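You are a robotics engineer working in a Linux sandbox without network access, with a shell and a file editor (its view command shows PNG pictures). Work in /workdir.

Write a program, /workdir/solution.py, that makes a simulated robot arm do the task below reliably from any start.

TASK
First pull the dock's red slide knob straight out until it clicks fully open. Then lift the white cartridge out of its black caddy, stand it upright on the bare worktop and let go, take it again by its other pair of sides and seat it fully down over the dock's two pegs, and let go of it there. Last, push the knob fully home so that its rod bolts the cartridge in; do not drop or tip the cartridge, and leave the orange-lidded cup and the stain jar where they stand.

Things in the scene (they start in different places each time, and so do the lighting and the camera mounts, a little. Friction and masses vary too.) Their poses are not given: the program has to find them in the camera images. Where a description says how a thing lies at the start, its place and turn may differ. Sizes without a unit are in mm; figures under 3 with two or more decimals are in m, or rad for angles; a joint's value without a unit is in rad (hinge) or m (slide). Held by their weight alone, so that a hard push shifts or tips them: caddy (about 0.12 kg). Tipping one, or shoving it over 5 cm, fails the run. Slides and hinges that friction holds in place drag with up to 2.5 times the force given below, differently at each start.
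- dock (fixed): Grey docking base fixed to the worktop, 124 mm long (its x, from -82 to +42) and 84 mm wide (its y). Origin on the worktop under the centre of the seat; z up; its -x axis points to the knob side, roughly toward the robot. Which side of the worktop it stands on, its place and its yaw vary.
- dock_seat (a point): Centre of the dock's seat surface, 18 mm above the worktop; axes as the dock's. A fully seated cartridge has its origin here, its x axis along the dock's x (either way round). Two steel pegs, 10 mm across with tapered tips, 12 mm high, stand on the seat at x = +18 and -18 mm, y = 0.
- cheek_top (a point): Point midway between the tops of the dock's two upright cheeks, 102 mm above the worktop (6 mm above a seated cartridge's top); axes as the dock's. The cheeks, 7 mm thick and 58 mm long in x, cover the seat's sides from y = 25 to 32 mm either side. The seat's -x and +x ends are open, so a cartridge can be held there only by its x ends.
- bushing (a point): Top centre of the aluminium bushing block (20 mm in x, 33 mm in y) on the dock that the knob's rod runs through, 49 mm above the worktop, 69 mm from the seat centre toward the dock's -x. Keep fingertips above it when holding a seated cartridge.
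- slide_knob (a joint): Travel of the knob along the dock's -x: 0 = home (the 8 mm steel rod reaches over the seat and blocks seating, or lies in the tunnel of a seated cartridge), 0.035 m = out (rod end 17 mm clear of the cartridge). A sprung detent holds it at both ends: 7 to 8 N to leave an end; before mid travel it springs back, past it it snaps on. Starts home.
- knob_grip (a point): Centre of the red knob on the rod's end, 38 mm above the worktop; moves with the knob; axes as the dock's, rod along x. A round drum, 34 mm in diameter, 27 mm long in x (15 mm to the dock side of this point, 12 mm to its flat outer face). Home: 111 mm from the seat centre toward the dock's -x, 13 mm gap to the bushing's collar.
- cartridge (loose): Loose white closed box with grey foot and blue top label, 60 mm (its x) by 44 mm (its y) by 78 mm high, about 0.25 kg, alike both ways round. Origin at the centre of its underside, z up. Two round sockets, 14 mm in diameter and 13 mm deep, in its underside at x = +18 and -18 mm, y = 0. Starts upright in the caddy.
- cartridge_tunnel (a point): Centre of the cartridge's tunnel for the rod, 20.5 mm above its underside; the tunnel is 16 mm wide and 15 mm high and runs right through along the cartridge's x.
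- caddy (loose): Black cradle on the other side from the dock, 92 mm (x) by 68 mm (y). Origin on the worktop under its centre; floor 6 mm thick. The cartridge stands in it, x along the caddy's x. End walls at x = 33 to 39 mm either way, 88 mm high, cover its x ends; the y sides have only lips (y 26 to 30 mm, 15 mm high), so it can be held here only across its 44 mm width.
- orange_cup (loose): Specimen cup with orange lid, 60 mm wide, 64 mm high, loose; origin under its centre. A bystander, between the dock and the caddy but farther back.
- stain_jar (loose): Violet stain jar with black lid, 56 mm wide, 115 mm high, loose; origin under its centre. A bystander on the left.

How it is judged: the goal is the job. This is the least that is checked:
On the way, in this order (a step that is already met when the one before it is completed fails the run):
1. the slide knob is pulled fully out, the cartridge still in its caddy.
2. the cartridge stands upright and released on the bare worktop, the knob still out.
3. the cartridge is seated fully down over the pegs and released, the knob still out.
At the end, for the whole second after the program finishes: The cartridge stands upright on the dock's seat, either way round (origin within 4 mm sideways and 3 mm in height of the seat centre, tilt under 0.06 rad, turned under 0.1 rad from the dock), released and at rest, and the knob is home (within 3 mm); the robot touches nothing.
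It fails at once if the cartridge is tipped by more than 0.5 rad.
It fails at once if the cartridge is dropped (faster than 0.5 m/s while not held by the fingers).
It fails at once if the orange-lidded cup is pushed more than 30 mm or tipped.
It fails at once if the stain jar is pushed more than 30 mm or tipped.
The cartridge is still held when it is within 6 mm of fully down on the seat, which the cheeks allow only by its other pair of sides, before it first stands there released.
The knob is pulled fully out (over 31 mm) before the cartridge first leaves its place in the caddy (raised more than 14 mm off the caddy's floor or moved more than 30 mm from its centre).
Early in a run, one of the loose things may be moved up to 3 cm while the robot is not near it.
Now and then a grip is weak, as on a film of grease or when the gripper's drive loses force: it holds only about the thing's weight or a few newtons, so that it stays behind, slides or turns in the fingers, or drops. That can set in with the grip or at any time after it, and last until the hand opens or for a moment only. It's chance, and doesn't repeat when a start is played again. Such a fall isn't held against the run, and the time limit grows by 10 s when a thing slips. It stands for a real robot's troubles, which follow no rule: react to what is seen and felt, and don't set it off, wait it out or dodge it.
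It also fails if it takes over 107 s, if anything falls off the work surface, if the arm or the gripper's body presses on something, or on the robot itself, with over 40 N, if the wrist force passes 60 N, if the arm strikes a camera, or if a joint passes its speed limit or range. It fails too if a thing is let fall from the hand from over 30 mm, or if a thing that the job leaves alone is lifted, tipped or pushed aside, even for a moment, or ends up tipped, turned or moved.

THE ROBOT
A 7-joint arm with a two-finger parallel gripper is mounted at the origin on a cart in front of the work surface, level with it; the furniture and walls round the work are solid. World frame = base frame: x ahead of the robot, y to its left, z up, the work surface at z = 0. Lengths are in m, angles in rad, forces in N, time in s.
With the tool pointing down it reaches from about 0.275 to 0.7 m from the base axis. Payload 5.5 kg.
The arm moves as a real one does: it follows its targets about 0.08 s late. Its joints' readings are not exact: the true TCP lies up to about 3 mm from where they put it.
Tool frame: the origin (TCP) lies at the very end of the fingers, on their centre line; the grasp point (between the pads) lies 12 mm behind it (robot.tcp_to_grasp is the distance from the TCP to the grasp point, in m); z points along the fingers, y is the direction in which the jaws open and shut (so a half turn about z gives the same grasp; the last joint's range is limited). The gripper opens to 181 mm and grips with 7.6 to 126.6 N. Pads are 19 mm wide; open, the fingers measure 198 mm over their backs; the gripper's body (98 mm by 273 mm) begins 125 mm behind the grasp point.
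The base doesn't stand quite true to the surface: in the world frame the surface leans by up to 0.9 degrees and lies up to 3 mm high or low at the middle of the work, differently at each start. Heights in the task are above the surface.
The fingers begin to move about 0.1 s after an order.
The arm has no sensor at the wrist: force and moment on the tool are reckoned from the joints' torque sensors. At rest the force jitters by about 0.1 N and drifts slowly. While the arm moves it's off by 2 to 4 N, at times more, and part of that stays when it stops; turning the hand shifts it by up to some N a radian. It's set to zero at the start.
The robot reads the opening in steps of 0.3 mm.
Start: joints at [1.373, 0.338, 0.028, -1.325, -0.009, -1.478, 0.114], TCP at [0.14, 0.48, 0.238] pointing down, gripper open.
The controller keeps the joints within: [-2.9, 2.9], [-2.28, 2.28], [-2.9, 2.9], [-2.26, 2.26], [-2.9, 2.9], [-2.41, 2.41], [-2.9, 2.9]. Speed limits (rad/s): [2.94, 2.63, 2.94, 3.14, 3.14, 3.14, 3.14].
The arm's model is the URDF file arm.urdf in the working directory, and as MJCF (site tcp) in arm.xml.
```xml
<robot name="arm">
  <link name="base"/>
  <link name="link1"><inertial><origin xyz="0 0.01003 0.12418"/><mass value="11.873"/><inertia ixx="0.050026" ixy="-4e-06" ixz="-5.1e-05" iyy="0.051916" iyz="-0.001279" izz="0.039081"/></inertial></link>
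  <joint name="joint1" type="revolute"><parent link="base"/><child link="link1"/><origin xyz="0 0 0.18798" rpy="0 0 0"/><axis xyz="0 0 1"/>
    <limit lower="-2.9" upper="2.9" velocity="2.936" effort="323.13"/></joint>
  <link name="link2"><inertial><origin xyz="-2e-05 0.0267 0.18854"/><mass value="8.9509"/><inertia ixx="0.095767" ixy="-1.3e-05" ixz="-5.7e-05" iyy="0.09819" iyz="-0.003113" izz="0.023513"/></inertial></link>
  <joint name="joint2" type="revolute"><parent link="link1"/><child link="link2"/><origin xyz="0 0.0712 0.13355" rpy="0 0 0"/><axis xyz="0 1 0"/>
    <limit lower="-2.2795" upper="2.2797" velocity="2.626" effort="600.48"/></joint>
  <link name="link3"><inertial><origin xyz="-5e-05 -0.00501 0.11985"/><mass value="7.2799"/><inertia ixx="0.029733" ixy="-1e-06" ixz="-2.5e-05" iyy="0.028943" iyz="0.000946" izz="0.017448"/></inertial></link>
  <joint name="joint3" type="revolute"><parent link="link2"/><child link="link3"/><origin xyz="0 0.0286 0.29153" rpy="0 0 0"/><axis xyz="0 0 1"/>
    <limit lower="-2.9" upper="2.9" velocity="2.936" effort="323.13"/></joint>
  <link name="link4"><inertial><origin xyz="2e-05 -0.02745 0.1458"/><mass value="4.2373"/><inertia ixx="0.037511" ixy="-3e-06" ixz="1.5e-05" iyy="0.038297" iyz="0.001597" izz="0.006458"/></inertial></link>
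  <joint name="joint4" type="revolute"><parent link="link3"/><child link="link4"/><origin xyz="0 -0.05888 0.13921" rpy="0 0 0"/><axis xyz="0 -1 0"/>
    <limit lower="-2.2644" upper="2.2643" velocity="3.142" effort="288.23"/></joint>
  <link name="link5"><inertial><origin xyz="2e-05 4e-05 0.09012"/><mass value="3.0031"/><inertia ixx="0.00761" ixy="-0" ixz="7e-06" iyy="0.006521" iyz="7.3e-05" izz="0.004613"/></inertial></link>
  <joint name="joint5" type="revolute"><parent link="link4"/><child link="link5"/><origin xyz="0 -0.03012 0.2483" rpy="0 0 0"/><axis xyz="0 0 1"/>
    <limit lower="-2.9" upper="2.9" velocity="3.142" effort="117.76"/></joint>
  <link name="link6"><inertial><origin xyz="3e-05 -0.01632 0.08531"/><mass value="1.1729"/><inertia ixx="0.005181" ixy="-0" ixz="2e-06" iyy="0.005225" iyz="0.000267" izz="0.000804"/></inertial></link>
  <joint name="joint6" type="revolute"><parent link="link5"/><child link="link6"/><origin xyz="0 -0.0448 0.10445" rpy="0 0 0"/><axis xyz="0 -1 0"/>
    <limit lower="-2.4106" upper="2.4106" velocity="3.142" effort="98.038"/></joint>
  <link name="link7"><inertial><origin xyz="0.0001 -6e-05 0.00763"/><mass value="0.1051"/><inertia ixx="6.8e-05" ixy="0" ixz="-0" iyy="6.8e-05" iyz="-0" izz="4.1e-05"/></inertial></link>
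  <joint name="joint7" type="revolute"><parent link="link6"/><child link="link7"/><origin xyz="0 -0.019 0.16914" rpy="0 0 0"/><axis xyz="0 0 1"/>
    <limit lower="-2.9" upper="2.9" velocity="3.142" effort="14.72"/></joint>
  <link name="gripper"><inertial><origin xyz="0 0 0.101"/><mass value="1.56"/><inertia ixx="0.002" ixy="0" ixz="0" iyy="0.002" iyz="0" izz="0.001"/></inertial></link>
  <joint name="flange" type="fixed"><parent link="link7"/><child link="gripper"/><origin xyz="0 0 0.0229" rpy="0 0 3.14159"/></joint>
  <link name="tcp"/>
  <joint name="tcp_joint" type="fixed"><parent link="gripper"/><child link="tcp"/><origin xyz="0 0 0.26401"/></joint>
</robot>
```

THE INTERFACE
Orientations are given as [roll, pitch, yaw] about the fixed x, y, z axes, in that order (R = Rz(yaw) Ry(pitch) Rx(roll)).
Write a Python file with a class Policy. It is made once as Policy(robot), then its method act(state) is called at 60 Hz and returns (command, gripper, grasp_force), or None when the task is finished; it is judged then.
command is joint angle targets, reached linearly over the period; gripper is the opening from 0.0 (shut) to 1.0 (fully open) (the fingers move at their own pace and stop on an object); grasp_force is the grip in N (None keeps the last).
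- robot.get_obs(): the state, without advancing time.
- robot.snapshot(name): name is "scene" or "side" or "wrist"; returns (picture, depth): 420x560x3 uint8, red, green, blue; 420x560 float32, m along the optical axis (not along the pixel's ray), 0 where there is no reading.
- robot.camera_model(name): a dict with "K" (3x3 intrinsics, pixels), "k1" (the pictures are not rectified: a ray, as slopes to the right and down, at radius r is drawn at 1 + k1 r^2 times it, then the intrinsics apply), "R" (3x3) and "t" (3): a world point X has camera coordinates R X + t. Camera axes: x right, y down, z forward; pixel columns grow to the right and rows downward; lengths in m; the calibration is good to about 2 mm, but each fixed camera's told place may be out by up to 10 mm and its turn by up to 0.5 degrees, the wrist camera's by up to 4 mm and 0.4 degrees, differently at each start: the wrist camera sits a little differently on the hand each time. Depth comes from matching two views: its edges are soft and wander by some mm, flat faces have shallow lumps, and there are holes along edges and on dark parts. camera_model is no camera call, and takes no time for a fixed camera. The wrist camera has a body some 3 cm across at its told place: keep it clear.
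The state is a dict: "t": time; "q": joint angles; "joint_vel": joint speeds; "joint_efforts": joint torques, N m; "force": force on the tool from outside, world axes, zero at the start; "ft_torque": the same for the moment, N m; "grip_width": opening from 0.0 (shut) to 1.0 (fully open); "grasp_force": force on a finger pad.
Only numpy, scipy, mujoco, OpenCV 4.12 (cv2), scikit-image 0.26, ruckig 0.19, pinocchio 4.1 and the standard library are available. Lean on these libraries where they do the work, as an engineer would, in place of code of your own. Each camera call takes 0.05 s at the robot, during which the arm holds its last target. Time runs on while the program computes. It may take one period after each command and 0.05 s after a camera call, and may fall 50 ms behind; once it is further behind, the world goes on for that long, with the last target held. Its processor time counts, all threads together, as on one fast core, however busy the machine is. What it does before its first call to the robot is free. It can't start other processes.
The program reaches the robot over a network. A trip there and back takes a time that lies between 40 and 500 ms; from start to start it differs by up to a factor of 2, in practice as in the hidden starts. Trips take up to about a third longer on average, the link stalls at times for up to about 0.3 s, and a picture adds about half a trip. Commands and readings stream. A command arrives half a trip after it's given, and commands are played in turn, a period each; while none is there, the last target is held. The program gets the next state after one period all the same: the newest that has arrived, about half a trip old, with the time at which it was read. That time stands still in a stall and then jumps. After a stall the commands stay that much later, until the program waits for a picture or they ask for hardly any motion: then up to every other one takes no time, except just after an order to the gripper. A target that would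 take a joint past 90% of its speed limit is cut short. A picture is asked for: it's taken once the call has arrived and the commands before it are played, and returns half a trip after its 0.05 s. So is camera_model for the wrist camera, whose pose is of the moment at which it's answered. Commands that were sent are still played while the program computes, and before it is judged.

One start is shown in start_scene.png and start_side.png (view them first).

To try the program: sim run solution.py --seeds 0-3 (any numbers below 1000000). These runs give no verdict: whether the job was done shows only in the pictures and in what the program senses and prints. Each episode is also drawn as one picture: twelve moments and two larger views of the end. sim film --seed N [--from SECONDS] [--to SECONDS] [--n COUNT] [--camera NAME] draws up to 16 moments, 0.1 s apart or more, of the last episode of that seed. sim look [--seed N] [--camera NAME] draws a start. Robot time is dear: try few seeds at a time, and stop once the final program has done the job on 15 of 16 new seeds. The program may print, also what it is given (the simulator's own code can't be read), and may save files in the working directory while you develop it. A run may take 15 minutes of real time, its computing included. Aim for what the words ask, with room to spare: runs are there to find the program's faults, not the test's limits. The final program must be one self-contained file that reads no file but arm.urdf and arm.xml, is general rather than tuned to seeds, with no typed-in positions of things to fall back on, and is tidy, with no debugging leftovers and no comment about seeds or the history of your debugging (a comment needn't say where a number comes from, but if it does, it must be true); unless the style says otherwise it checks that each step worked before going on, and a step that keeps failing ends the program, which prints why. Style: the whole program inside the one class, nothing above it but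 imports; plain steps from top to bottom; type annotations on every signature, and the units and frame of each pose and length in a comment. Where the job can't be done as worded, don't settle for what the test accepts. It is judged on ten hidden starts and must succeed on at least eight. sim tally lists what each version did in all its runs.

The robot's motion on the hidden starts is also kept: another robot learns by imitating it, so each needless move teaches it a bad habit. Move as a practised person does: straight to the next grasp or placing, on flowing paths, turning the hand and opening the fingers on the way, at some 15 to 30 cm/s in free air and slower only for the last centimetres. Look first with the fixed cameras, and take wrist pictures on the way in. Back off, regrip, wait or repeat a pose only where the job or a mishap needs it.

View /workdir/start_scene.png

View /workdir/start_side.png

```bash
cd /workdir; ls -la; cat arm.xml; sim --help; nproc; which python python3; python3 -V
```

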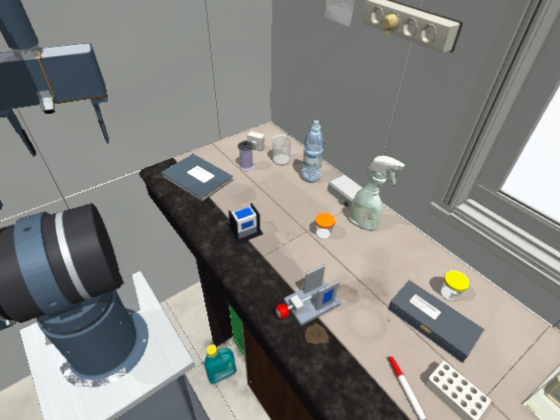

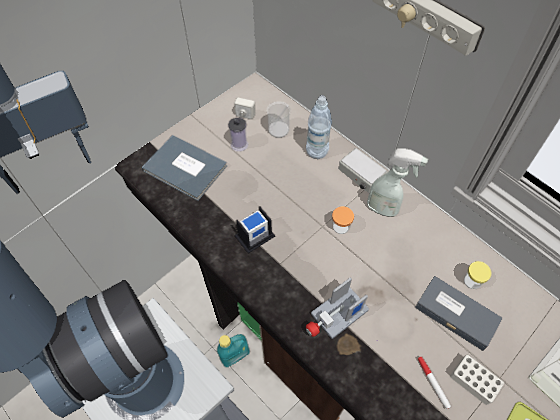

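```text
total 632
drwxr-xr-x  3 agent agent   4096 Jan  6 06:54 .
drwxr-xr-x 23 root  root    4096 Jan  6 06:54 ..
-rw-r--r--  1 agent agent   3493 Jan  1  1970 arm.urdf
-rw-r--r--  1 agent agent   2426 Jan  1  1970 arm.xml
drwxr-xr-x  2 agent agent   4096 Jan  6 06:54 pics
-rw-r--r--  1 agent agent 300149 Jan  1  1970 start_scene.png
-rw-r--r--  1 agent agent 321091 Jan  1  1970 start_side.png
<mujoco model="arm">
  <compiler angle="radian" eulerseq="XYZ"/>
  <worldbody>
    <body name="link1" pos="0 0 0.18798" euler="0 0 0">
      <joint name="joint1" axis="0 0 1" range="-2.9 2.9" armature="12.3"/>
      <inertial pos="0 0.01003 0.12418" mass="11.873" fullinertia="0.050026 0.051916 0.039081 -4e-06 -5.1e-05 -0.001279"/>
      <body name="link2" pos="0 0.0712 0.13355" euler="0 0 0">
        <joint name="joint2" axis="0 1 0" range="-2.2795 2.2797" armature="33.9"/>
        <inertial pos="-2e-05 0.0267 0.18854" mass="8.9509" fullinertia="0.095767 0.09819 0.023513 -1.3e-05 -5.7e-05 -0.003113"/>
        <body name="link3" pos="0 0.0286 0.29153" euler="0 0 0">
          <joint name="joint3" axis="0 0 1" range="-2.9 2.9" armature="11.5"/>
          <inertial pos="-5e-05 -0.00501 0.11985" mass="7.2799" fullinertia="0.029733 0.028943 0.017448 -1e-06 -2.5e-05 0.000946"/>
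          <body name="link4" pos="0 -0.05888 0.13921" euler="0 0 0">
            <joint name="joint4" axis="0 -1 0" range="-2.2644 2.2643" armature="6.8"/>
            <inertial pos="2e-05 -0.02745 0.1458" mass="4.2373" fullinertia="0.037511 0.038297 0.006458 -3e-06 1.5e-05 0.001597"/>
            <body name="link5" pos="0 -0.03012 0.2483" euler="0 0 0">
              <joint name="joint5" axis="0 0 1" range="-2.9 2.9" armature="0.751"/>
              <inertial pos="2e-05 4e-05 0.09012" mass="3.0031" fullinertia="0.00761 0.006521 0.004613 -0 7e-06 7.3e-05"/>
              <body name="link6" pos="0 -0.0448 0.10445" euler="0 0 0">
                <joint name="joint6" axis="0 -1 0" range="-2.4106 2.4106" armature="0.694"/>
                <inertial pos="3e-05 -0.01632 0.08531" mass="1.1729" fullinertia="0.005181 0.005225 0.000804 -0 2e-06 0.000267"/>
                <body name="link7" pos="0 -0.019 0.16914" euler="0 0 0">
                  <joint name="joint7" axis="0 0 1" range="-2.9 2.9" armature="0.0962"/>
                  <inertial pos="0.0001 -6e-05 0.00763" mass="0.1051" fullinertia="6.8e-05 6.8e-05 4.1e-05 0 -0 -0"/>
                  <body name="gripper" pos="0 0 0.0229" euler="0 0 3.14159">
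                    <inertial pos="0 0 0.101" mass="1.56" diaginertia="0.002 0.002 0.001"/>
                    <site name="tcp" pos="0 0 0.26401"/>
                  </body>
                </body>
              </body>
            </body>
          </body>
        </body>
      </body>
    </body>
  </worldbody>
</mujoco>usage: sim [-h] {run,look,film,tally} ...

positional arguments:
  {run,look,film,tally}

options:
  -h, --help            show this help message and exit
4
/bin/python
/bin/python3
Python 3.13.15
```

```bash
cd /workdir; for c in run look film tally; do sim $c --help; done; ls pics; python -c "import matplotlib; print(matplotlib.__version__)"; pip list 2>/dev/null
```

```bash
cd /workdir; sim look --seed 1 --camera wrist; sim look --seed 1; sim look --seed 2; ls pics
```

```text
usage: sim run [-h] [--seeds SEEDS] [--film] program

positional arguments:
  program

options:
  -h, --help     show this help message and exit
  --seeds SEEDS
  --film
usage: sim look [-h] [--seed SEED] [--camera CAMERA]

options:
  -h, --help       show this help message and exit
  --seed SEED
  --camera CAMERA
usage: sim film [-h] [--seed SEED] [--from START] [--to STOP] [--n N]
                [--camera CAMERA]

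options:
  -h, --help       show this help message and exit
  --seed SEED
  --from START
  --to STOP
  --n N
  --camera CAMERA
usage: sim tally [-h] [program]

positional arguments:
  program

options:
  -h, --help  show this help message and exit
Traceback (most recent call last):
  File "<string>", line 1, in <module>
    import matplotlib; print(matplotlib.__version__)
    ^^^^^^^^^^^^^^^^^
ModuleNotFoundError: No module named 'matplotlib'
```

```text
picture: /workdir/pics/look_1.png
picture: /workdir/pics/look_2.png
picture: /workdir/pics/look_3.png
look_1.png
look_2.png
look_3.png
```

View /workdir/pics/look_1.png

View /workdir/pics/look_2.png

View /workdir/pics/look_3.png

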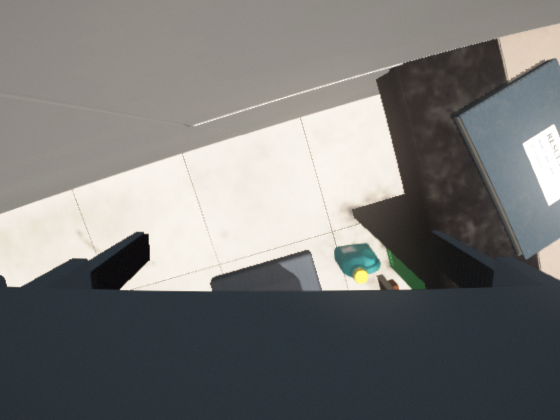

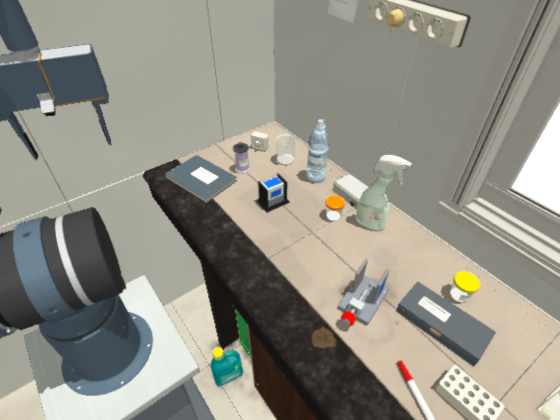

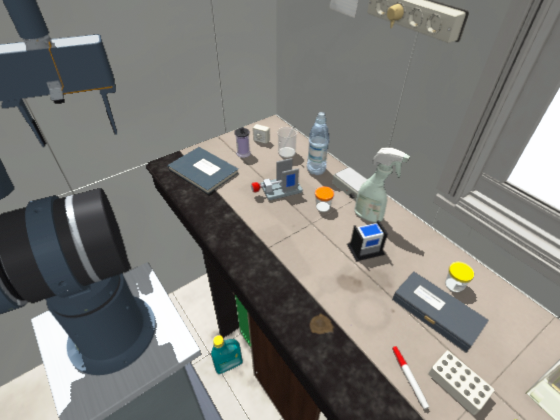

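```bash
cd /workdir; mkdir -p dev data; cat > dev/grab.py <<'E'
import numpy as np, pickle, time, os
class Policy:
    def __init__(s, robot):
        s.r=robot; d={}
        d['obs']=robot.get_obs()
        print([a for a in dir(robot) if not a.startswith('_')], robot.tcp_to_grasp)
        for n in ('scene','side','wrist'):
            d[n]=(robot.snapshot(n), robot.camera_model(n)); print(n, robot.get_obs()['t'])
        k=len([f for f in os.listdir('/workdir/data') if f.startswith('g')])
        pickle.dump(d,open('/workdir/data/g%d.pkl'%time.time_ns(),'wb'))
        print(d['obs']); 
        for n in ('scene','side','wrist'): print(d[n][1])
    def act(s,st): return None
E
time sim run dev/grab.py --seeds 0-1; ls data
```

```text
seed 0: ran (2.56 s)
  peaks (forces smoothed over 0.04 s; joint_speed as a share of its limit): {'wrist_N': 0.03, 'joint_speed': 0.0}
  printed:
    ['IKError', 'camera_model', 'get_obs', 'snapshot', 'tcp_to_grasp'] 0.0115
    scene 0.2417
    side 0.575
    wrist 1.1417
    {'t': 0.0, 'q': array([ 1.37279607,  0.33867863,  0.02809303, -1.32553668, -0.0092024 ,
           -1.47850774,  0.11410775]), 'joint_vel': array([-0.001597  , -0.00062256, -0.00127368,  0.00060564,  0.00079762,
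            0.00188616,  0.00044703]), 'joint_efforts': array([-6.43669034e-03, -7.21012094e+01, -3.46003414e+00,  2.56737837e+01,
           -2.42805053e+00, -4.59788873e-02,  1.57345006e-02]), 'force': array([0., 0., 0.]), 'ft_torque': array([-0.00219739, -0.00142136, -0.00330523]), 'grasp_force': 0.0, 'grip_width': 0.9993696084936963}
    {'K': array([[376.90881987,   0.        , 278.80275734],
           [  0.        , 376.90881987, 203.64198691],
           [  0.        ,   0.        ,   1.        ]]), 'k1': 0.029584638731329466, 'R': array([[ 0.79844853, -0.60115054, -0.03313571],
           [-0.42964508, -0.5303712 , -0.73082932],
           [ 0.42176422,  0.59776619, -0.68175547]]), 't': array([-0.37988089,  0.32786178,  0.91299836])}
    {'K': array([[493.53412452,   0.        , 280.8476106 ],
           [  0.        , 493.53412452, 207.59159429],
           [  0.        ,   0.        ,   1.        ]]), 'k1': -0.13040626352776122, 'R': array([[ 0.65459088, -0.7555998 , -0.0240775 ],
           [-0.64715245, -0.54360897, -0.5344932 ],
           [ 0.39077421,  0.36545619, -0.84482974]]), 't': array([-0.29552531,  0.42748025,  1.15225135])}
    {'K': array([[391.29012292,   0.        , 276.72450355],
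           [  0.        , 391.29012292, 211.3317042 ],
           [  0.        ,   0.        ,   1.        ]]), 'k1': -0.11577174530194906, 'R': array([[ 0.96001433, -0.27994517, -0.00178436],
           [-0.27467807, -0.94314486,  0.18716232],
           [-0.0540781 , -0.17918838, -0.98232738]]), 't': array([0.01015636, 0.46638911, 0.57942121])}
seed 1: ran (2.52 s)
  peaks (forces smoothed over 0.04 s; joint_speed as a share of its limit): {'wrist_N': 0.05, 'joint_speed': 0.0}
  printed:
    ['IKError', 'camera_model', 'get_obs', 'snapshot', 'tcp_to_grasp'] 0.0115
    scene 0.2417
    side 0.575
    wrist 1.1333
    {'t': 0.0, 'q': array([ 1.37280875,  0.33867224,  0.02809021, -1.32554326, -0.00919777,
           -1.47849879,  0.11409779]), 'joint_vel': array([-1.47618393e-03, -8.94561304e-05,  2.00965675e-03,  1.04391784e-03,
            1.28113250e-03,  1.23843110e-03,  8.27768346e-04]), 'joint_efforts': array([-7.54327089e-01, -7.08222304e+01, -3.62171178e+00,  3.46432189e+01,
           -2.49281430e+00,  2.09088432e-02,  1.54762548e-02]), 'force': array([0., 0., 0.]), 'ft_torque': array([ 0.00326163, -0.00746247,  0.00220785]), 'grasp_force': 0.0, 'grip_width': 0.9993696084936963}
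    {'K': array([[376.90881987,   0.        , 278.80275734],
           [  0.        , 376.90881987, 203.64198691],
           [  0.        ,   0.        ,   1.        ]]), 'k1': 0.029584638731329466, 'R': array([[ 0.80263191, -0.59633867, -0.01273623],
           [-0.41723388, -0.54605361, -0.72645808],
           [ 0.42626038,  0.58839242, -0.68709275]]), 't': array([-0.40085403,  0.34643542,  0.88885342])}
    {'K': array([[493.53412452,   0.        , 280.8476106 ],
           [  0.        , 493.53412452, 207.59159429],
           [  0.        ,   0.        ,   1.        ]]), 'k1': -0.13040626352776122, 'R': array([[ 0.6637511 , -0.74783458, -0.01333852],
           [-0.65361235, -0.5712684 , -0.49643056],
           [ 0.36362807,  0.33822456, -0.86797395]]), 't': array([-0.31489995,  0.41651196,  1.17935857])}
    {'K': array([[391.29012292,   0.        , 276.72450355],
           [  0.        , 391.29012292, 211.3317042 ],
           [  0.        ,   0.        ,   1.        ]]), 'k1': -0.11577174530194906, 'R': array([[ 0.96001749, -0.27993432, -0.00178926],
           [-0.27466678, -0.94314904,  0.1871578 ],
           [-0.05407944, -0.17918331, -0.98232823]]), 't': array([0.0101594 , 0.4663884 , 0.57942252])}
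2 run
g1799218539114724344.pkl
g1799218539760580806.pkl

real	0m3.901s
user	0m0.023s
sys	0m0.004s
```

```bash
cd /workdir; sed -i '/print(/d' dev/grab.py; sed -i "s/            d\[n\]=.*//" dev/grab.py; cat > dev/grab.py <<'E'
import numpy as np, pickle, time, os
class Policy:
    def __init__(s, robot):
        s.r=robot; d={}
        d['obs']=robot.get_obs()
        for n in ('scene','side'):
            d[n]=(robot.snapshot(n), robot.camera_model(n))
        f='/workdir/data/g%d.pkl'%time.time_ns()
        pickle.dump(d,open(f,'wb')); print('FILE',f)
    def act(s,st): return None
E
ls data/g*.pkl | head -2 | awk '{print "mv "$1" data/s"NR-1".pkl"}' | sh
sim run dev/grab.py --seeds 2-13 > o.txt; awk '/^seed/{s=$2; sub(":","",s)} /FILE/{print "mv "$2" data/s"s".pkl"}' o.txt | sh; grep ^seed o.txt; ls data
cat > dev/c.py <<'E'
import numpy as np, pickle, cv2
def cloud(img,dep,cm):
    K,k1,R,t=cm['K'],cm['k1'],cm['R'],cm['t']
    v,u=np.mgrid[:420,:560]
    xd=(u-K[0,2])/K[0,0]; yd=(v-K[1,2])/K[1,1]
    x,y=xd.copy(),yd.copy()
    for _ in range(10):
        f=1+k1*(x*x+y*y); x=xd/f; y=yd/f
    P=np.stack([x*dep,y*dep,dep],-1)
    return (P-t)@R
def top(img,P,ok,res=0.0015):
    X0,X1,Y0,Y1=0.2,0.85,-0.5,0.5
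    H,W=int((X1-X0)/res),int((Y1-Y0)/res)
    o=np.zeros((H,W,3),np.uint8); h=np.zeros((H,W,3),np.uint8)
    p=P[ok];c=img[ok]; i=np.argsort(p[:,2]); p=p[i];c=c[i]
    r=((X1-p[:,0])/res).astype(int); q=((Y1-p[:,1])/res).astype(int)
    m=(r>=0)&(r<H-1)&(q>=0)&(q<W-1)&(p[:,2]>-.05)&(p[:,2]<.3)
    col=cv2.applyColorMap(np.clip((p[:,2]+.02)/.14*255,0,255).astype(np.uint8)[:,None],cv2.COLORMAP_TURBO)[:,0]
    for a in(0,1):
      for b in(0,1):
        o[r[m]+a,q[m]+b]=c[m][:,::-1]; h[r[m]+a,q[m]+b]=col[m]
    return o,h
E
cat > dev/v1.py <<'E'
import sys; sys.path.insert(0,'dev')
from c import *
d=pickle.load(open('data/s0.pkl','rb'))
rows=[]
for n in('scene','side'):
    (img,dep),cm=d[n]; P=cloud(img,dep,cm); print(n,-cm['R'].T@cm['t'])
    rows.append(np.hstack(top(img,P,dep>0)))
cv2.imwrite('pics/a.png',np.vstack(rows))
(img,dep),cm=d['wrist']
import mujoco
m=mujoco.MjModel.from_xml_path('arm.xml'); D=mujoco.MjData(m); D.qpos[:]=d['obs']['q']; mujoco.mj_kinematics(m,D)
Rt=D.site_xmat[0].reshape(3,3); p=D.site_xpos[0]; print(Rt,p)
print(Rt.T@cm['R'].T, Rt.T@(-cm['R'].T@cm['t']-p))
ims=[]
for s in range(14):
    d=pickle.load(open(f'data/s{s}.pkl','rb')); (img,dep),cm=d['side']
    ims.append(img[70:390,130:480,::-1])
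cv2.imwrite('pics/b.png',np.vstack([np.hstack(ims[i:i+4]) for i in (0,4,8)]))
E
python dev/v1.py
```

```text
seed 2: ran (1.81 s)
seed 3: ran (1.82 s)
seed 4: ran (1.87 s)
seed 5: ran (1.87 s)
seed 6: ran (1.84 s)
seed 7: ran (1.98 s)
seed 8: ran (2.06 s)
seed 9: ran (1.8 s)
seed 10: ran (1.93 s)
seed 11: ran (1.8 s)
seed 12: ran (1.96 s)
seed 13: ran (1.81 s)
s0.pkl
s1.pkl
s10.pkl
s11.pkl
s12.pkl
s13.pkl
s2.pkl
s3.pkl
s4.pkl
s5.pkl
s6.pkl
s7.pkl
s8.pkl
s9.pkl
scene [ 0.08739984 -0.57286707  0.85729018]
side [ 0.05240467 -0.39644098  1.22622149]
[[ 2.80898564e-01  9.59737402e-01 -3.39946659e-04]
 [ 9.59736934e-01 -2.80898764e-01 -9.50015059e-04]
 [-1.00725558e-03 -5.94014982e-05 -9.99999491e-01]] [0.14034122 0.47960344 0.23805032]
[[ 0.00100603 -0.98251699 -0.18617022]
 [ 0.999998    0.0013103  -0.00151133]
 [ 0.00172885 -0.18616833  0.98251634]] [ 0.06662052 -0.00985135 -0.24392937]
```

View /workdir/pics/a.png

View /workdir/pics/b.png

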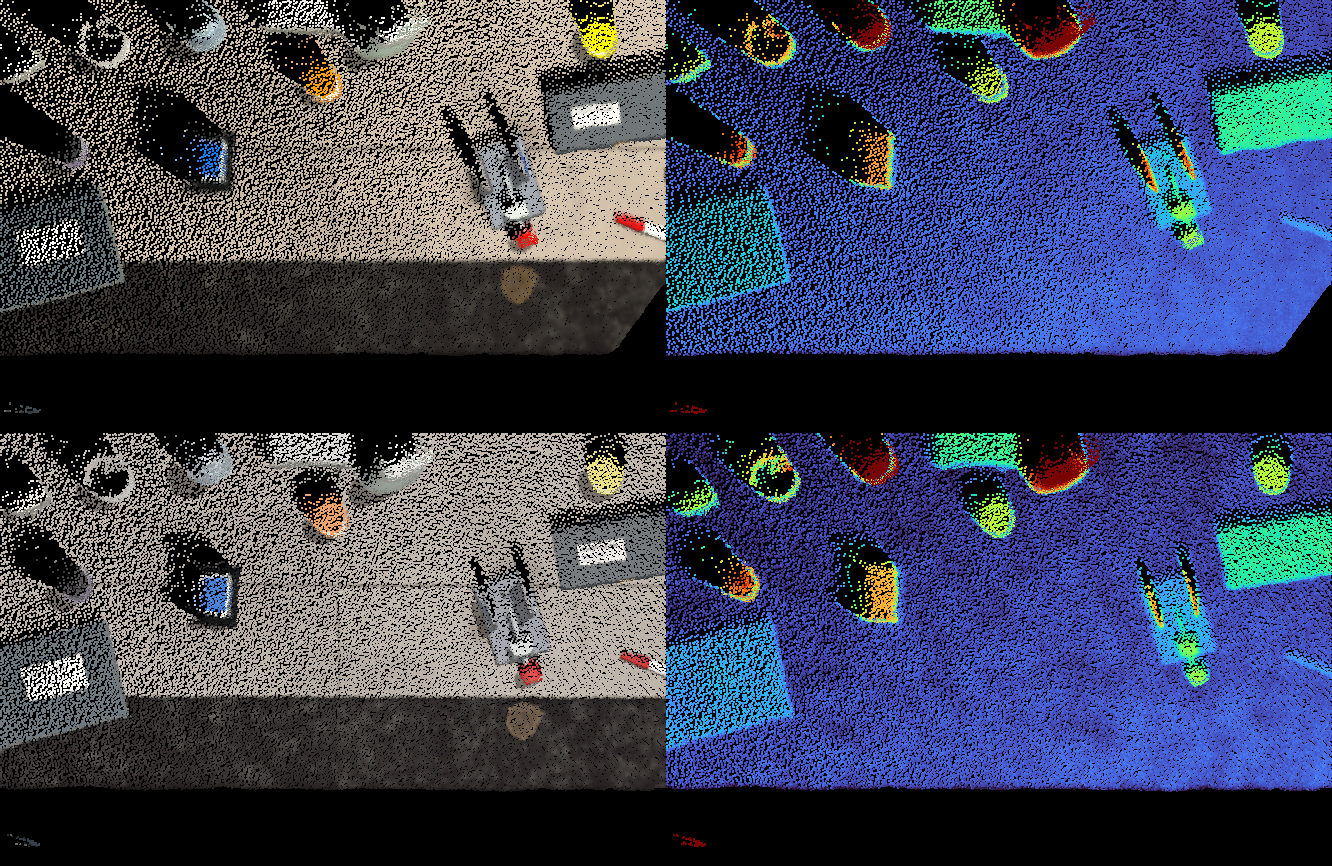

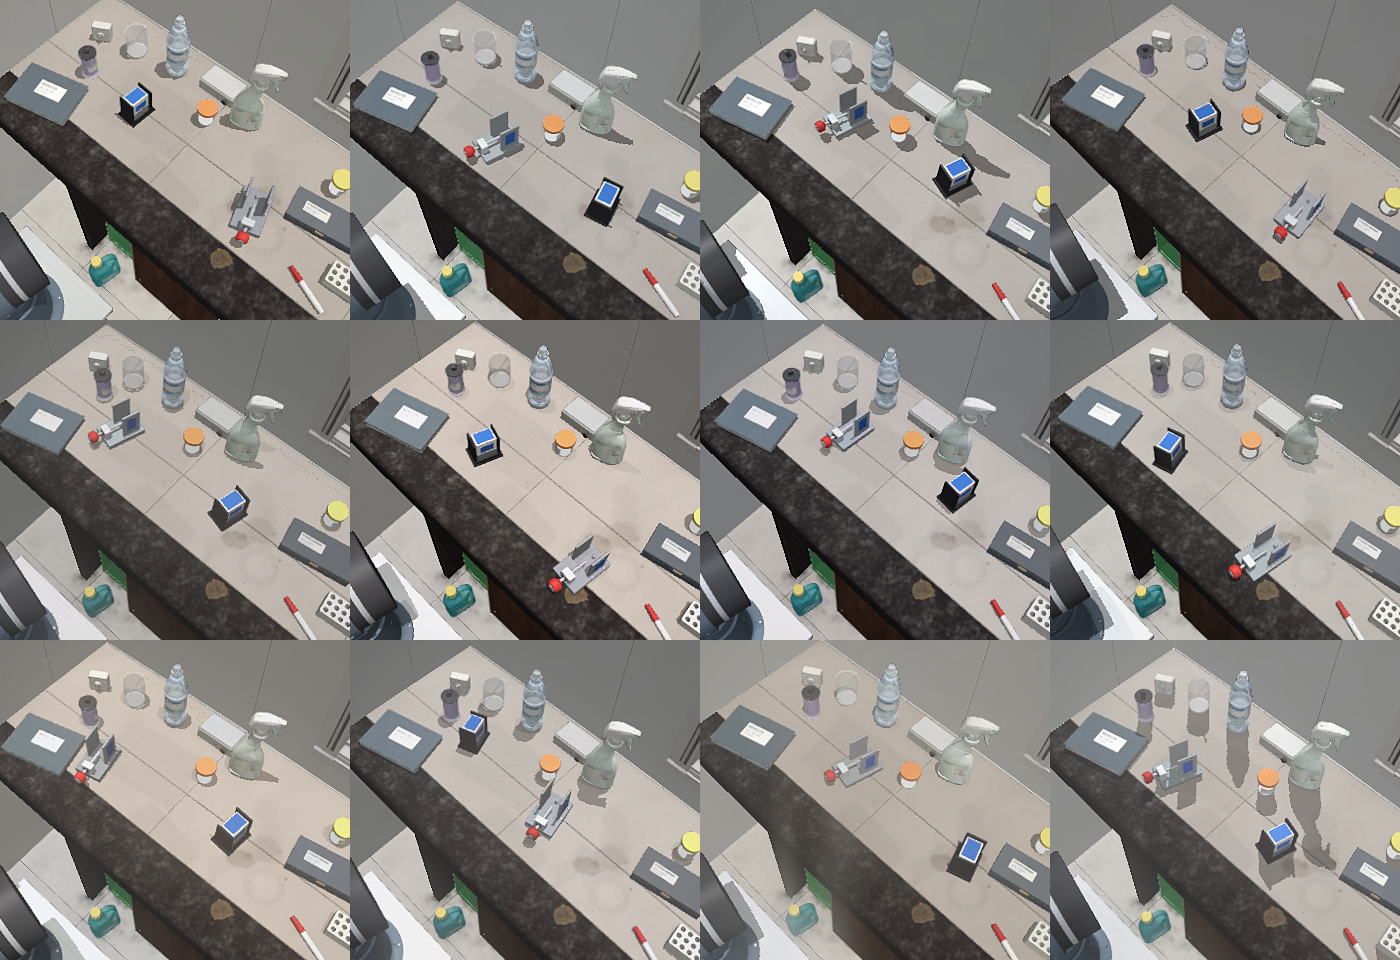

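```bash
cd /workdir; cat > dev/v2.py <<'E'
import sys; sys.path.insert(0,'dev')
from c import *
from scipy import ndimage as ni
for s in range(14):
  d=pickle.load(open(f'data/s{s}.pkl','rb'))
  for n in ('side','scene'):
    (img,dep),cm=d[n]; P=cloud(img,dep,cm)
    m=(dep>0)&(P[...,0]>.33)&(P[...,0]<.8)&(abs(P[...,1])<.45)&(abs(P[...,2])<.03)
    p=P[m]; A=np.c_[p[:,:2]-[.55,0],np.ones(len(p))]; k=np.ones(len(p),bool)
    for th in(.01,.006,.004,.003,.003):
        c=np.linalg.lstsq(A[k],p[k,2],rcond=None)[0]; r=p[:,2]-A@c; k=abs(r)<th
    print(s,n,np.degrees(c[:2]).round(2),(c[2]*1e3).round(1),r[k].std().round(4),end=' | ')
    if n=='side' and s<3:
        h=P[...,2]-(P[...,:2]-[.55,0])@c[:2]-c[2]
        L,N=ni.label((dep>0)&(h>.012)&(P[...,0]>.3)&(P[...,0]<.95)&(abs(P[...,1])<.6))
        print()
        for i in range(1,N+1):
            q=P[L==i]
            if len(q)>60: print('   ',len(q),q.min(0)[:2].round(3),q.max(0)[:2].round(3),h[L==i].max().round(3), 'hi',q[h[L==i]>.15].min(0).round(3) if (h[L==i]>.15).any() else '')
  print()
ims=[]
for s in (0,1):
    d=pickle.load(open(f'data/s{s}.pkl','rb')); (img,dep),cm=d['wrist']
    g=(255*(img/255.)**.5).astype(np.uint8)[200:310,:,::-1]
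    ims.append(cv2.resize(g,None,fx=3,fy=3,interpolation=cv2.INTER_NEAREST))
    dd=cv2.applyColorMap(np.clip((dep-.1)/.17*255,0,255).astype(np.uint8),cv2.COLORMAP_TURBO); dd[dep==0]=0
    ims.append(cv2.resize(dd[200:310],None,fx=3,fy=3,interpolation=cv2.INTER_NEAREST))
cv2.imwrite('pics/a.png',np.vstack(ims))
E
python dev/v2.py
```

View /workdir/pics/a.png

```text
0 side [-0.85 -0.14] -8.0 0.0016 | 
    70105 [ 0.3 -0.6] [0.95  0.599] 0.719 hi [ 0.3   -0.567  0.135]
    692 [0.746 0.3  ] [0.883 0.43 ] 0.118 hi 
    319 [0.726 0.422] [0.799 0.504] 0.068 hi 
    477 [0.599 0.361] [0.695 0.473] 0.117 hi 
    2735 [0.378 0.309] [0.573 0.551] 0.029 hi 
    837 [0.565 0.15 ] [0.693 0.249] 0.092 hi 
    440 [ 0.694 -0.023] [0.783 0.056] 0.071 hi 
    493 [ 0.759 -0.439] [ 0.853 -0.378] 0.072 hi 
    1569 [ 0.472 -0.323] [ 0.676 -0.207] 0.095 hi 
    2848 [ 0.616 -0.541] [ 0.748 -0.322] 0.048 hi 
    949 [ 0.536 -0.6  ] [ 0.61  -0.509] 0.04 hi 
    162 [ 0.471 -0.549] [ 0.52  -0.431] 0.022 hi 
0 scene [-0.65  0.29] -3.9 0.0015 | 
1 side [-0.41  0.77] -2.8 0.0016 | 
    72529 [ 0.3 -0.6] [0.95 0.6 ] 0.705 hi [ 0.3   -0.547  0.138]
    341 [0.711 0.432] [0.795 0.533] 0.07 hi 
    644 [0.733 0.307] [0.854 0.433] 0.12 hi 
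    481 [0.578 0.381] [0.674 0.501] 0.114 hi 
    2709 [0.363 0.311] [0.562 0.549] 0.028 hi 
    289 [ 0.943 -0.414] [ 0.95  -0.297] 0.231 hi [ 0.943 -0.414  0.161]
    199 [ 0.941 -0.494] [ 0.95  -0.413] 0.232 hi [ 0.941 -0.494  0.157]
    1552 [0.449 0.04 ] [0.648 0.168] 0.101 hi 
    449 [ 0.646 -0.028] [0.736 0.05 ] 0.071 hi 
    570 [ 0.744 -0.427] [ 0.844 -0.361] 0.07 hi 
    898 [ 0.538 -0.274] [ 0.663 -0.192] 0.091 hi 
    2937 [ 0.605 -0.529] [ 0.747 -0.308] 0.048 hi 
    1151 [ 0.527 -0.6  ] [ 0.606 -0.495] 0.04 hi 
    188 [ 0.461 -0.54 ] [ 0.512 -0.427] 0.02 hi 
1 scene [-0.35  0.96] 7.2 0.0015 | 
2 side [0.53 0.96] -1.0 0.0016 | 
    12504 [0.3   0.538] [0.811 0.6  ] 0.659 hi [0.3   0.538 0.16 ]
    482 [0.778 0.589] [0.906 0.6  ] 0.347 hi [0.778 0.589 0.24 ]
    50239 [ 0.764 -0.596] [0.95 0.6 ] 0.738 hi [ 0.779 -0.533  0.144]
    118 [0.521 0.593] [0.569 0.6  ] 0.288 hi [0.521 0.593 0.235]
    1135 [0.775 0.172] [0.887 0.315] 0.233 hi [0.778 0.172 0.155]
    841 [0.626 0.418] [0.81  0.543] 0.116 hi 
    693 [0.751 0.317] [0.887 0.44 ] 0.115 hi 
    113 [0.446 0.593] [0.493 0.6  ] 0.166 hi [0.452 0.595 0.158]
    2687 [0.386 0.319] [0.58  0.558] 0.029 hi 
    1391 [0.545 0.138] [0.741 0.284] 0.103 hi 
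    416 [0.678 0.019] [0.769 0.096] 0.069 hi 
    870 [ 0.646 -0.202] [ 0.767 -0.106] 0.09 hi 
    536 [ 0.765 -0.422] [ 0.858 -0.354] 0.071 hi 
    2979 [ 0.622 -0.521] [ 0.758 -0.302] 0.049 hi 
    1230 [ 0.546 -0.6  ] [ 0.625 -0.49 ] 0.041 hi 
    192 [ 0.482 -0.531] [ 0.525 -0.433] 0.024 hi 
2 scene [0.19 1.1 ] -1.5 0.0015 | 
3 side [ 0.99 -0.18] -8.7 0.0016 | 3 scene [0.95 0.07] -7.2 0.0015 | 
4 side [-0.7   0.14] -2.3 0.0016 | 4 scene [-0.74 -0.16] 4.7 0.0015 | 
5 side [0.14 0.98] 1.5 0.0016 | 5 scene [-0.14  0.59] -3.2 0.0015 | 
6 side [-0.21  0.16] 10.6 0.0016 | 6 scene [-0.39  0.27] 10.7 0.0015 | 
7 side [0.35 0.74] 3.1 0.0016 | 7 scene [0.25 0.89] -1.0 0.0015 | 
8 side [-0.45 -0.3 ] -0.3 0.0016 | 8 scene [ 0.07 -0.29] -0.4 0.0015 | 
9 side [-0.79  0.09] -4.8 0.0016 | 9 scene [-0.39  0.12] 4.5 0.0015 | 
10 side [-0.73  0.61] 1.6 0.0016 | 10 scene [-0.45  0.64] 9.8 0.0015 | 
11 side [ 0.46 -0.15] 3.2 0.0016 | 11 scene [ 0.1  -0.33] -7.5 0.0015 | 
12 side [ 0.5  -0.51] 4.9 0.0016 | 12 scene [ 0.88 -0.61] -2.7 0.0015 | 
13 side [-0.87  0.3 ] 1.0 0.0016 | 13 scene [-0.26  0.25] -0.2 0.0015 |
```

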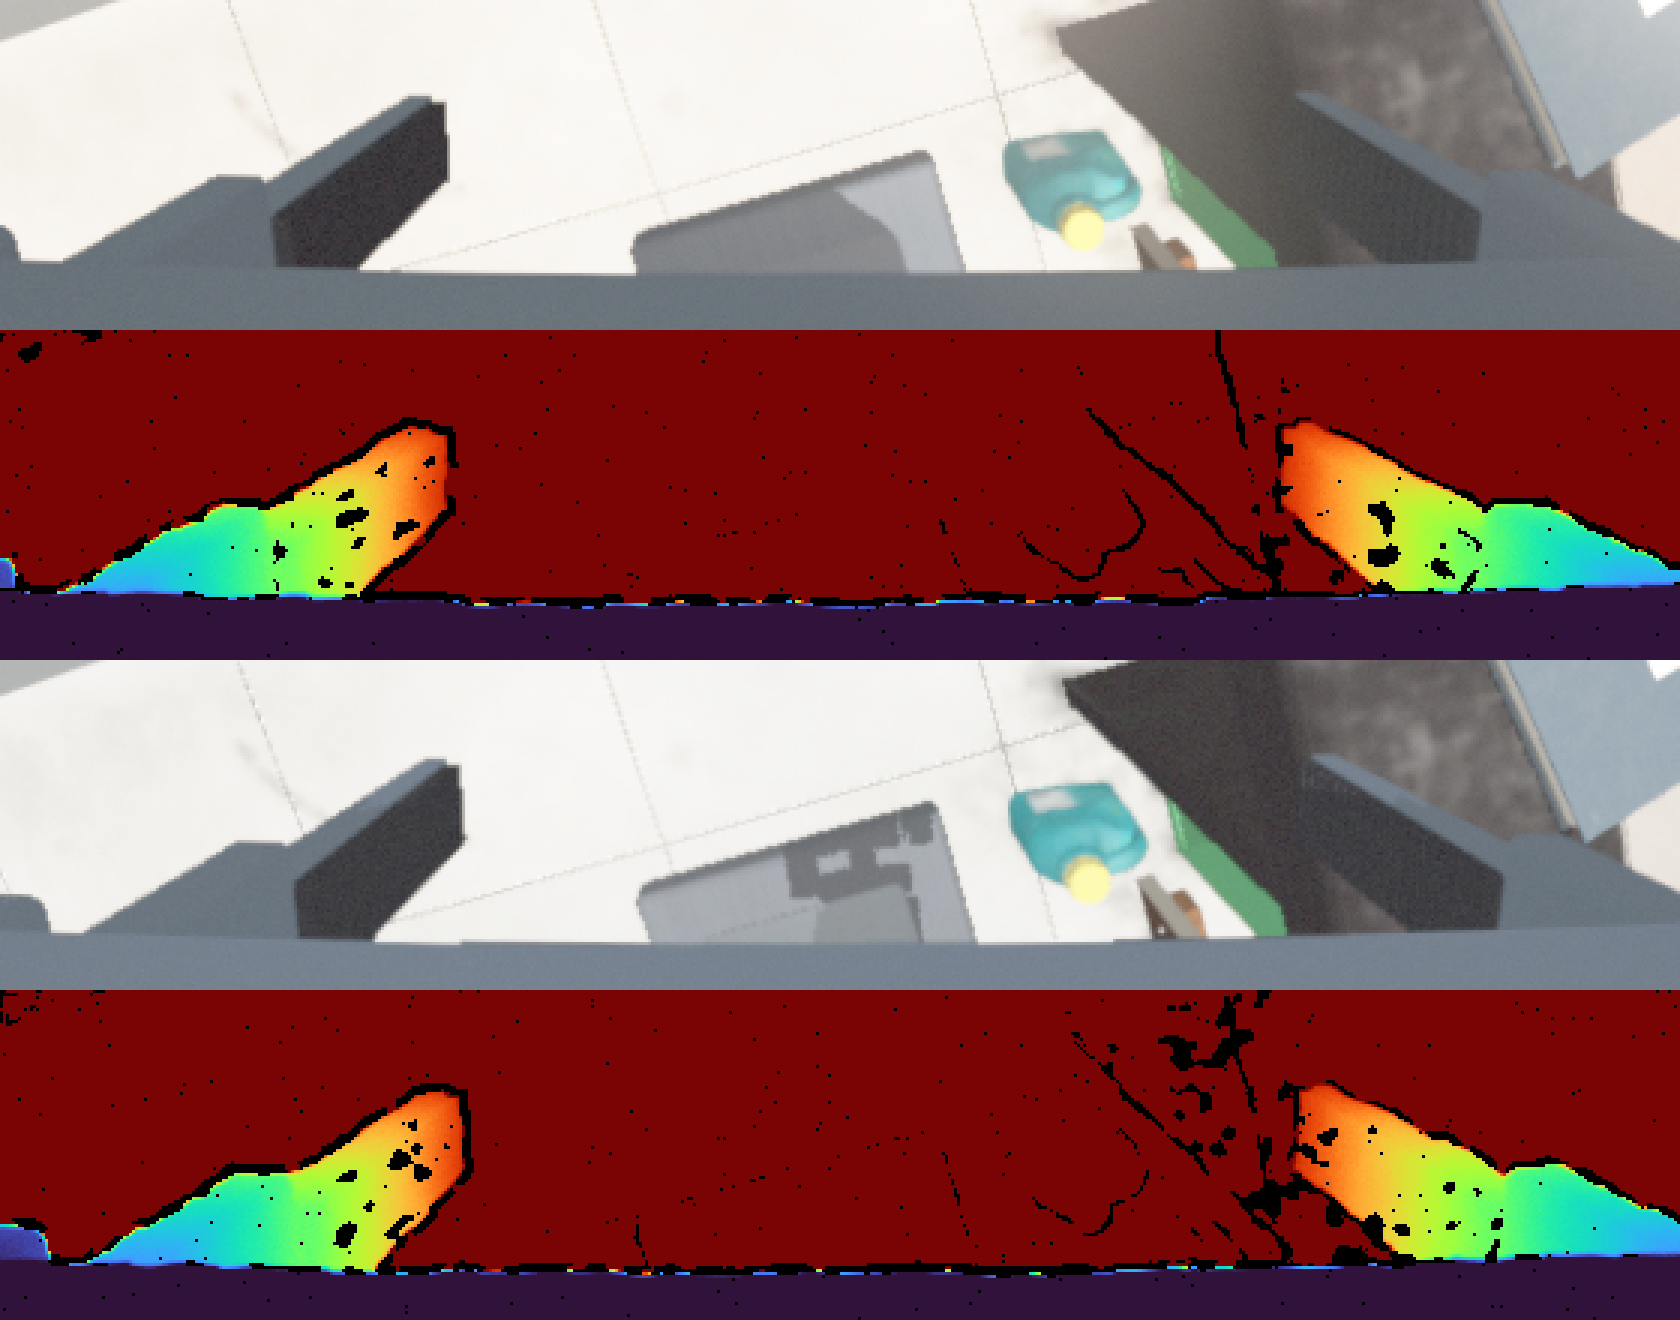

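```bash
cd /workdir; cat > dev/ex.py <<'E'
import numpy as np, pickle, time, cv2, mujoco
from scipy import ndimage as ni
from scipy.spatial.transform import Rotation as Rot
def cloud(img,dep,cm):
    K,k1,R,t=cm['K'],cm['k1'],cm['R'],cm['t']
    v,u=np.mgrid[:420,:560]
    xd=(u-K[0,2])/K[0,0]; yd=(v-K[1,2])/K[1,1]
    x,y=xd.copy(),yd.copy()
    for _ in range(4):
        f=1+k1*(x*x+y*y); x=xd/f; y=yd/f
    return (np.stack([x*dep,y*dep,dep],-1)-t)@R
def coarse(img,dep,cm):
    P=cloud(img,dep,cm)
    ws=(dep>0)&(P[...,0]>.3)&(P[...,0]<.8)&(abs(P[...,1])<.45)
    p=P[ws&(abs(P[...,2])<.03)][::5]; A=np.c_[p[:,:2],np.ones(len(p))]; k=np.ones(len(p),bool)
    for th in(.01,.006,.004,.003,.003):
        c=np.linalg.lstsq(A[k],p[k,2],rcond=None)[0]; r=p[:,2]-A@c; k=abs(r)<th
    h=P[...,2]-P[...,:2]@c[:2]-c[2]
    H,S,V=cv2.split(cv2.cvtColor(img,cv2.COLOR_RGB2HSV))
    def big(m):
        L,N=ni.label(m); return L==np.argmax(np.bincount(L.ravel())[1:])+1
    kn=P[big(ws&((H<6)|(H>170))&(S>90)&(h>.028)&(h<.065))][:,:2].mean(0)
    b=P[big(ws&(abs(H.astype(int)-108)<10)&(S>90)&(abs(h-.084)<.008))][:,:2]
    ca=b.mean(0); w,v=np.linalg.eigh(np.cov(b.T)); cy=np.arctan(v[1,1]/v[0,1])
    q=P[ws&(h>.075)&(h<.11)][:,:2]-kn; q=q[(np.hypot(*q.T)<.15)]
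    ys=np.arange(-1,1,.02); sc=[((abs(abs(q@[-np.sin(a),np.cos(a)])-.0285)<.007)&(abs(q@[np.cos(a),np.sin(a)]-.111)<.033)).sum() for a in ys]
    dy=ys[np.argmax(ni.gaussian_filter1d(np.array(sc,float),1.5))]
    return c,kn,dy,ca,cy
class Policy:
    def __init__(s,robot):
        s.r=robot; s.m=mujoco.MjModel.from_xml_path('arm.xml'); s.d=mujoco.MjData(s.m); s.g=s.run(); s.log=[]; s.pics=[]
    def act(s,st):
        s.st=st; s.log.append((st,getattr(s,'q',None))); return next(s.g,None)
    def fk(s,q):
        s.d.qpos[:]=q; mujoco.mj_kinematics(s.m,s.d); mujoco.mj_comPos(s.m,s.d); return s.d.site_xpos[0].copy(), s.d.site_xmat[0].reshape(3,3).copy()
    def ik(s,pose):
        R=Rot.from_euler('xyz',[np.pi,0,pose[3]]).as_matrix(); q=s.q.copy(); J=np.zeros((6,7)); i=[0,1,3,4,5,6]
        for _ in range(3):
            p,Rc=s.fk(q); mujoco.mj_jacSite(s.m,s.d,J[:3],J[3:],0)
            q[i]+=np.linalg.solve(J[:,i],np.r_[pose[:3]-p,Rot.from_matrix(R@Rc.T).as_rotvec()])
        return q
    def move(s,legs,w):
        pts=[s.pose];T=[0]
        for p,v in legs:
            p=np.array(p);T.append(T[-1]+max(np.linalg.norm(p[:3]-pts[-1][:3])/v,abs(p[3]-pts[-1][3])/1.5,.01));pts.append(p)
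        n=25;t=np.arange(-n,T[-1]*60+n+1)/60; win=np.hanning(n+2)[1:-1]; win/=win.sum(); pts=np.array(pts)
        path=np.stack([np.convolve(np.interp(t,T,pts[:,k]),win,'valid') for k in range(4)],1)
        for p in path:
            s.q=s.ik(p); yield s.q,w/.181,20.
        s.pose=pts[-1]
        for _ in range(12): yield s.q,w/.181,20.
    def shot(s,tag):
        im=s.r.snapshot('wrist'); s.pics.append((tag,im,s.r.camera_model('wrist'),s.r.get_obs(),s.q.copy()))
    def run(s):
        s.q=s.st['q'].copy(); p,R=s.fk(s.q); s.pose=np.r_[p,np.arctan2(R[1,0],R[0,0])]
        side=(s.r.snapshot('side'),s.r.camera_model('side')); scene=(s.r.snapshot('scene'),s.r.camera_model('scene'))
        c,kn,dy,ca,cy=coarse(*side[0],side[1]); print(c,kn,dy,ca,cy)
        yield from s.move([([.38,.25,.2,.7],.3),([*kn,.14,dy],.3)],.07); s.shot('k140')
        yield from s.move([([*kn,.08,dy],.3)],.07); s.shot('k80')
        dk=kn+.111*np.array([np.cos(dy),np.sin(dy)])
        yield from s.move([([*kn,.17,dy],.3),([*dk,.17,dy+np.pi/2],.3)],.06); s.shot('d170')
        yield from s.move([([*ca,.13,cy],.3)],.09); s.shot('c130')
        f='/workdir/data/e%d.pkl'%time.time_ns(); print('FILE',f)
        pickle.dump(dict(side=side,scene=scene,pics=s.pics,log=s.log,co=(c,kn,dy,ca,cy)),open(f,'wb'))
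E
cat > dev/v3.py <<'E'
import sys; sys.path.insert(0,'dev')
from ex import *
np.set_printoptions(precision=3,suppress=True)
for s in range(14):
  d=pickle.load(open(f'data/s{s}.pkl','rb'))
  for n in ('side','scene'):
    c,kn,dy,ca,cy=coarse(*d[n][0],d[n][1]); print(s,kn,round(dy,2),ca,round(cy,2),end=' | ')
  print()
E
python dev/v3.py
```

```text
0 [ 0.487 -0.296] 0.32 [0.608 0.177] -0.06 | 0 [ 0.491 -0.291] 0.34 [0.613 0.184] -0.02 | 
1 [0.463 0.124] -0.32 [ 0.584 -0.24 ] 0.18 | 1 [0.47  0.118] -0.3 [ 0.588 -0.248] 0.22 | 
2 [0.559 0.216] -0.28 [ 0.691 -0.164] -0.31 | 2 [0.544 0.211] -0.26 [ 0.677 -0.168] -0.3 | 
3 [ 0.51  -0.242] 0.06 [0.621 0.139] -0.3 | 3 [ 0.505 -0.237] 0.06 [0.616 0.143] -0.21 | 
4 [0.52  0.258] -0.26 [ 0.604 -0.172] -0.29 | 4 [0.514 0.258] -0.24 [ 0.603 -0.169] -0.2 | 
5 [ 0.388 -0.231] -0.16 [0.55 0.18] -0.27 | 5 [ 0.39  -0.236] -0.14 [0.553 0.177] -0.25 | 
6 [0.557 0.201] -0.08 [ 0.697 -0.17 ] -0.15 | 6 [0.548 0.198] -0.04 [ 0.692 -0.171] -0.16 | 
7 [ 0.384 -0.192] -0.2 [0.514 0.178] 0.32 | 7 [ 0.383 -0.196] -0.2 [0.519 0.174] 0.34 | 
8 [0.449 0.228] 0.22 [ 0.593 -0.191] -0.12 | 8 [0.458 0.237] 0.24 [ 0.605 -0.181] -0.03 | 
9 [ 0.507 -0.067] 0.22 [0.626 0.289] 0.39 | 9 [ 0.509 -0.074] 0.2 [0.633 0.284] 0.38 | 
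10 [0.519 0.165] -0.22 [ 0.598 -0.256] 0.27 | 10 [0.526 0.153] -0.24 [ 0.603 -0.267] 0.23 | 
11 [0.467 0.231] -0.3 [ 0.577 -0.153] -0.24 | 11 [0.451 0.225] -0.28 [ 0.562 -0.158] -0.23 | 
12 [ 0.398 -0.278] -0.22 [0.497 0.151] -0.38 | 12 [ 0.404 -0.288] -0.2 [0.508 0.145] -0.31 | 
13 [ 0.457 -0.082] -0.16 [0.622 0.28 ] -0.42 | 13 [ 0.463 -0.082] -0.14 [0.629 0.283] -0.4 |
```

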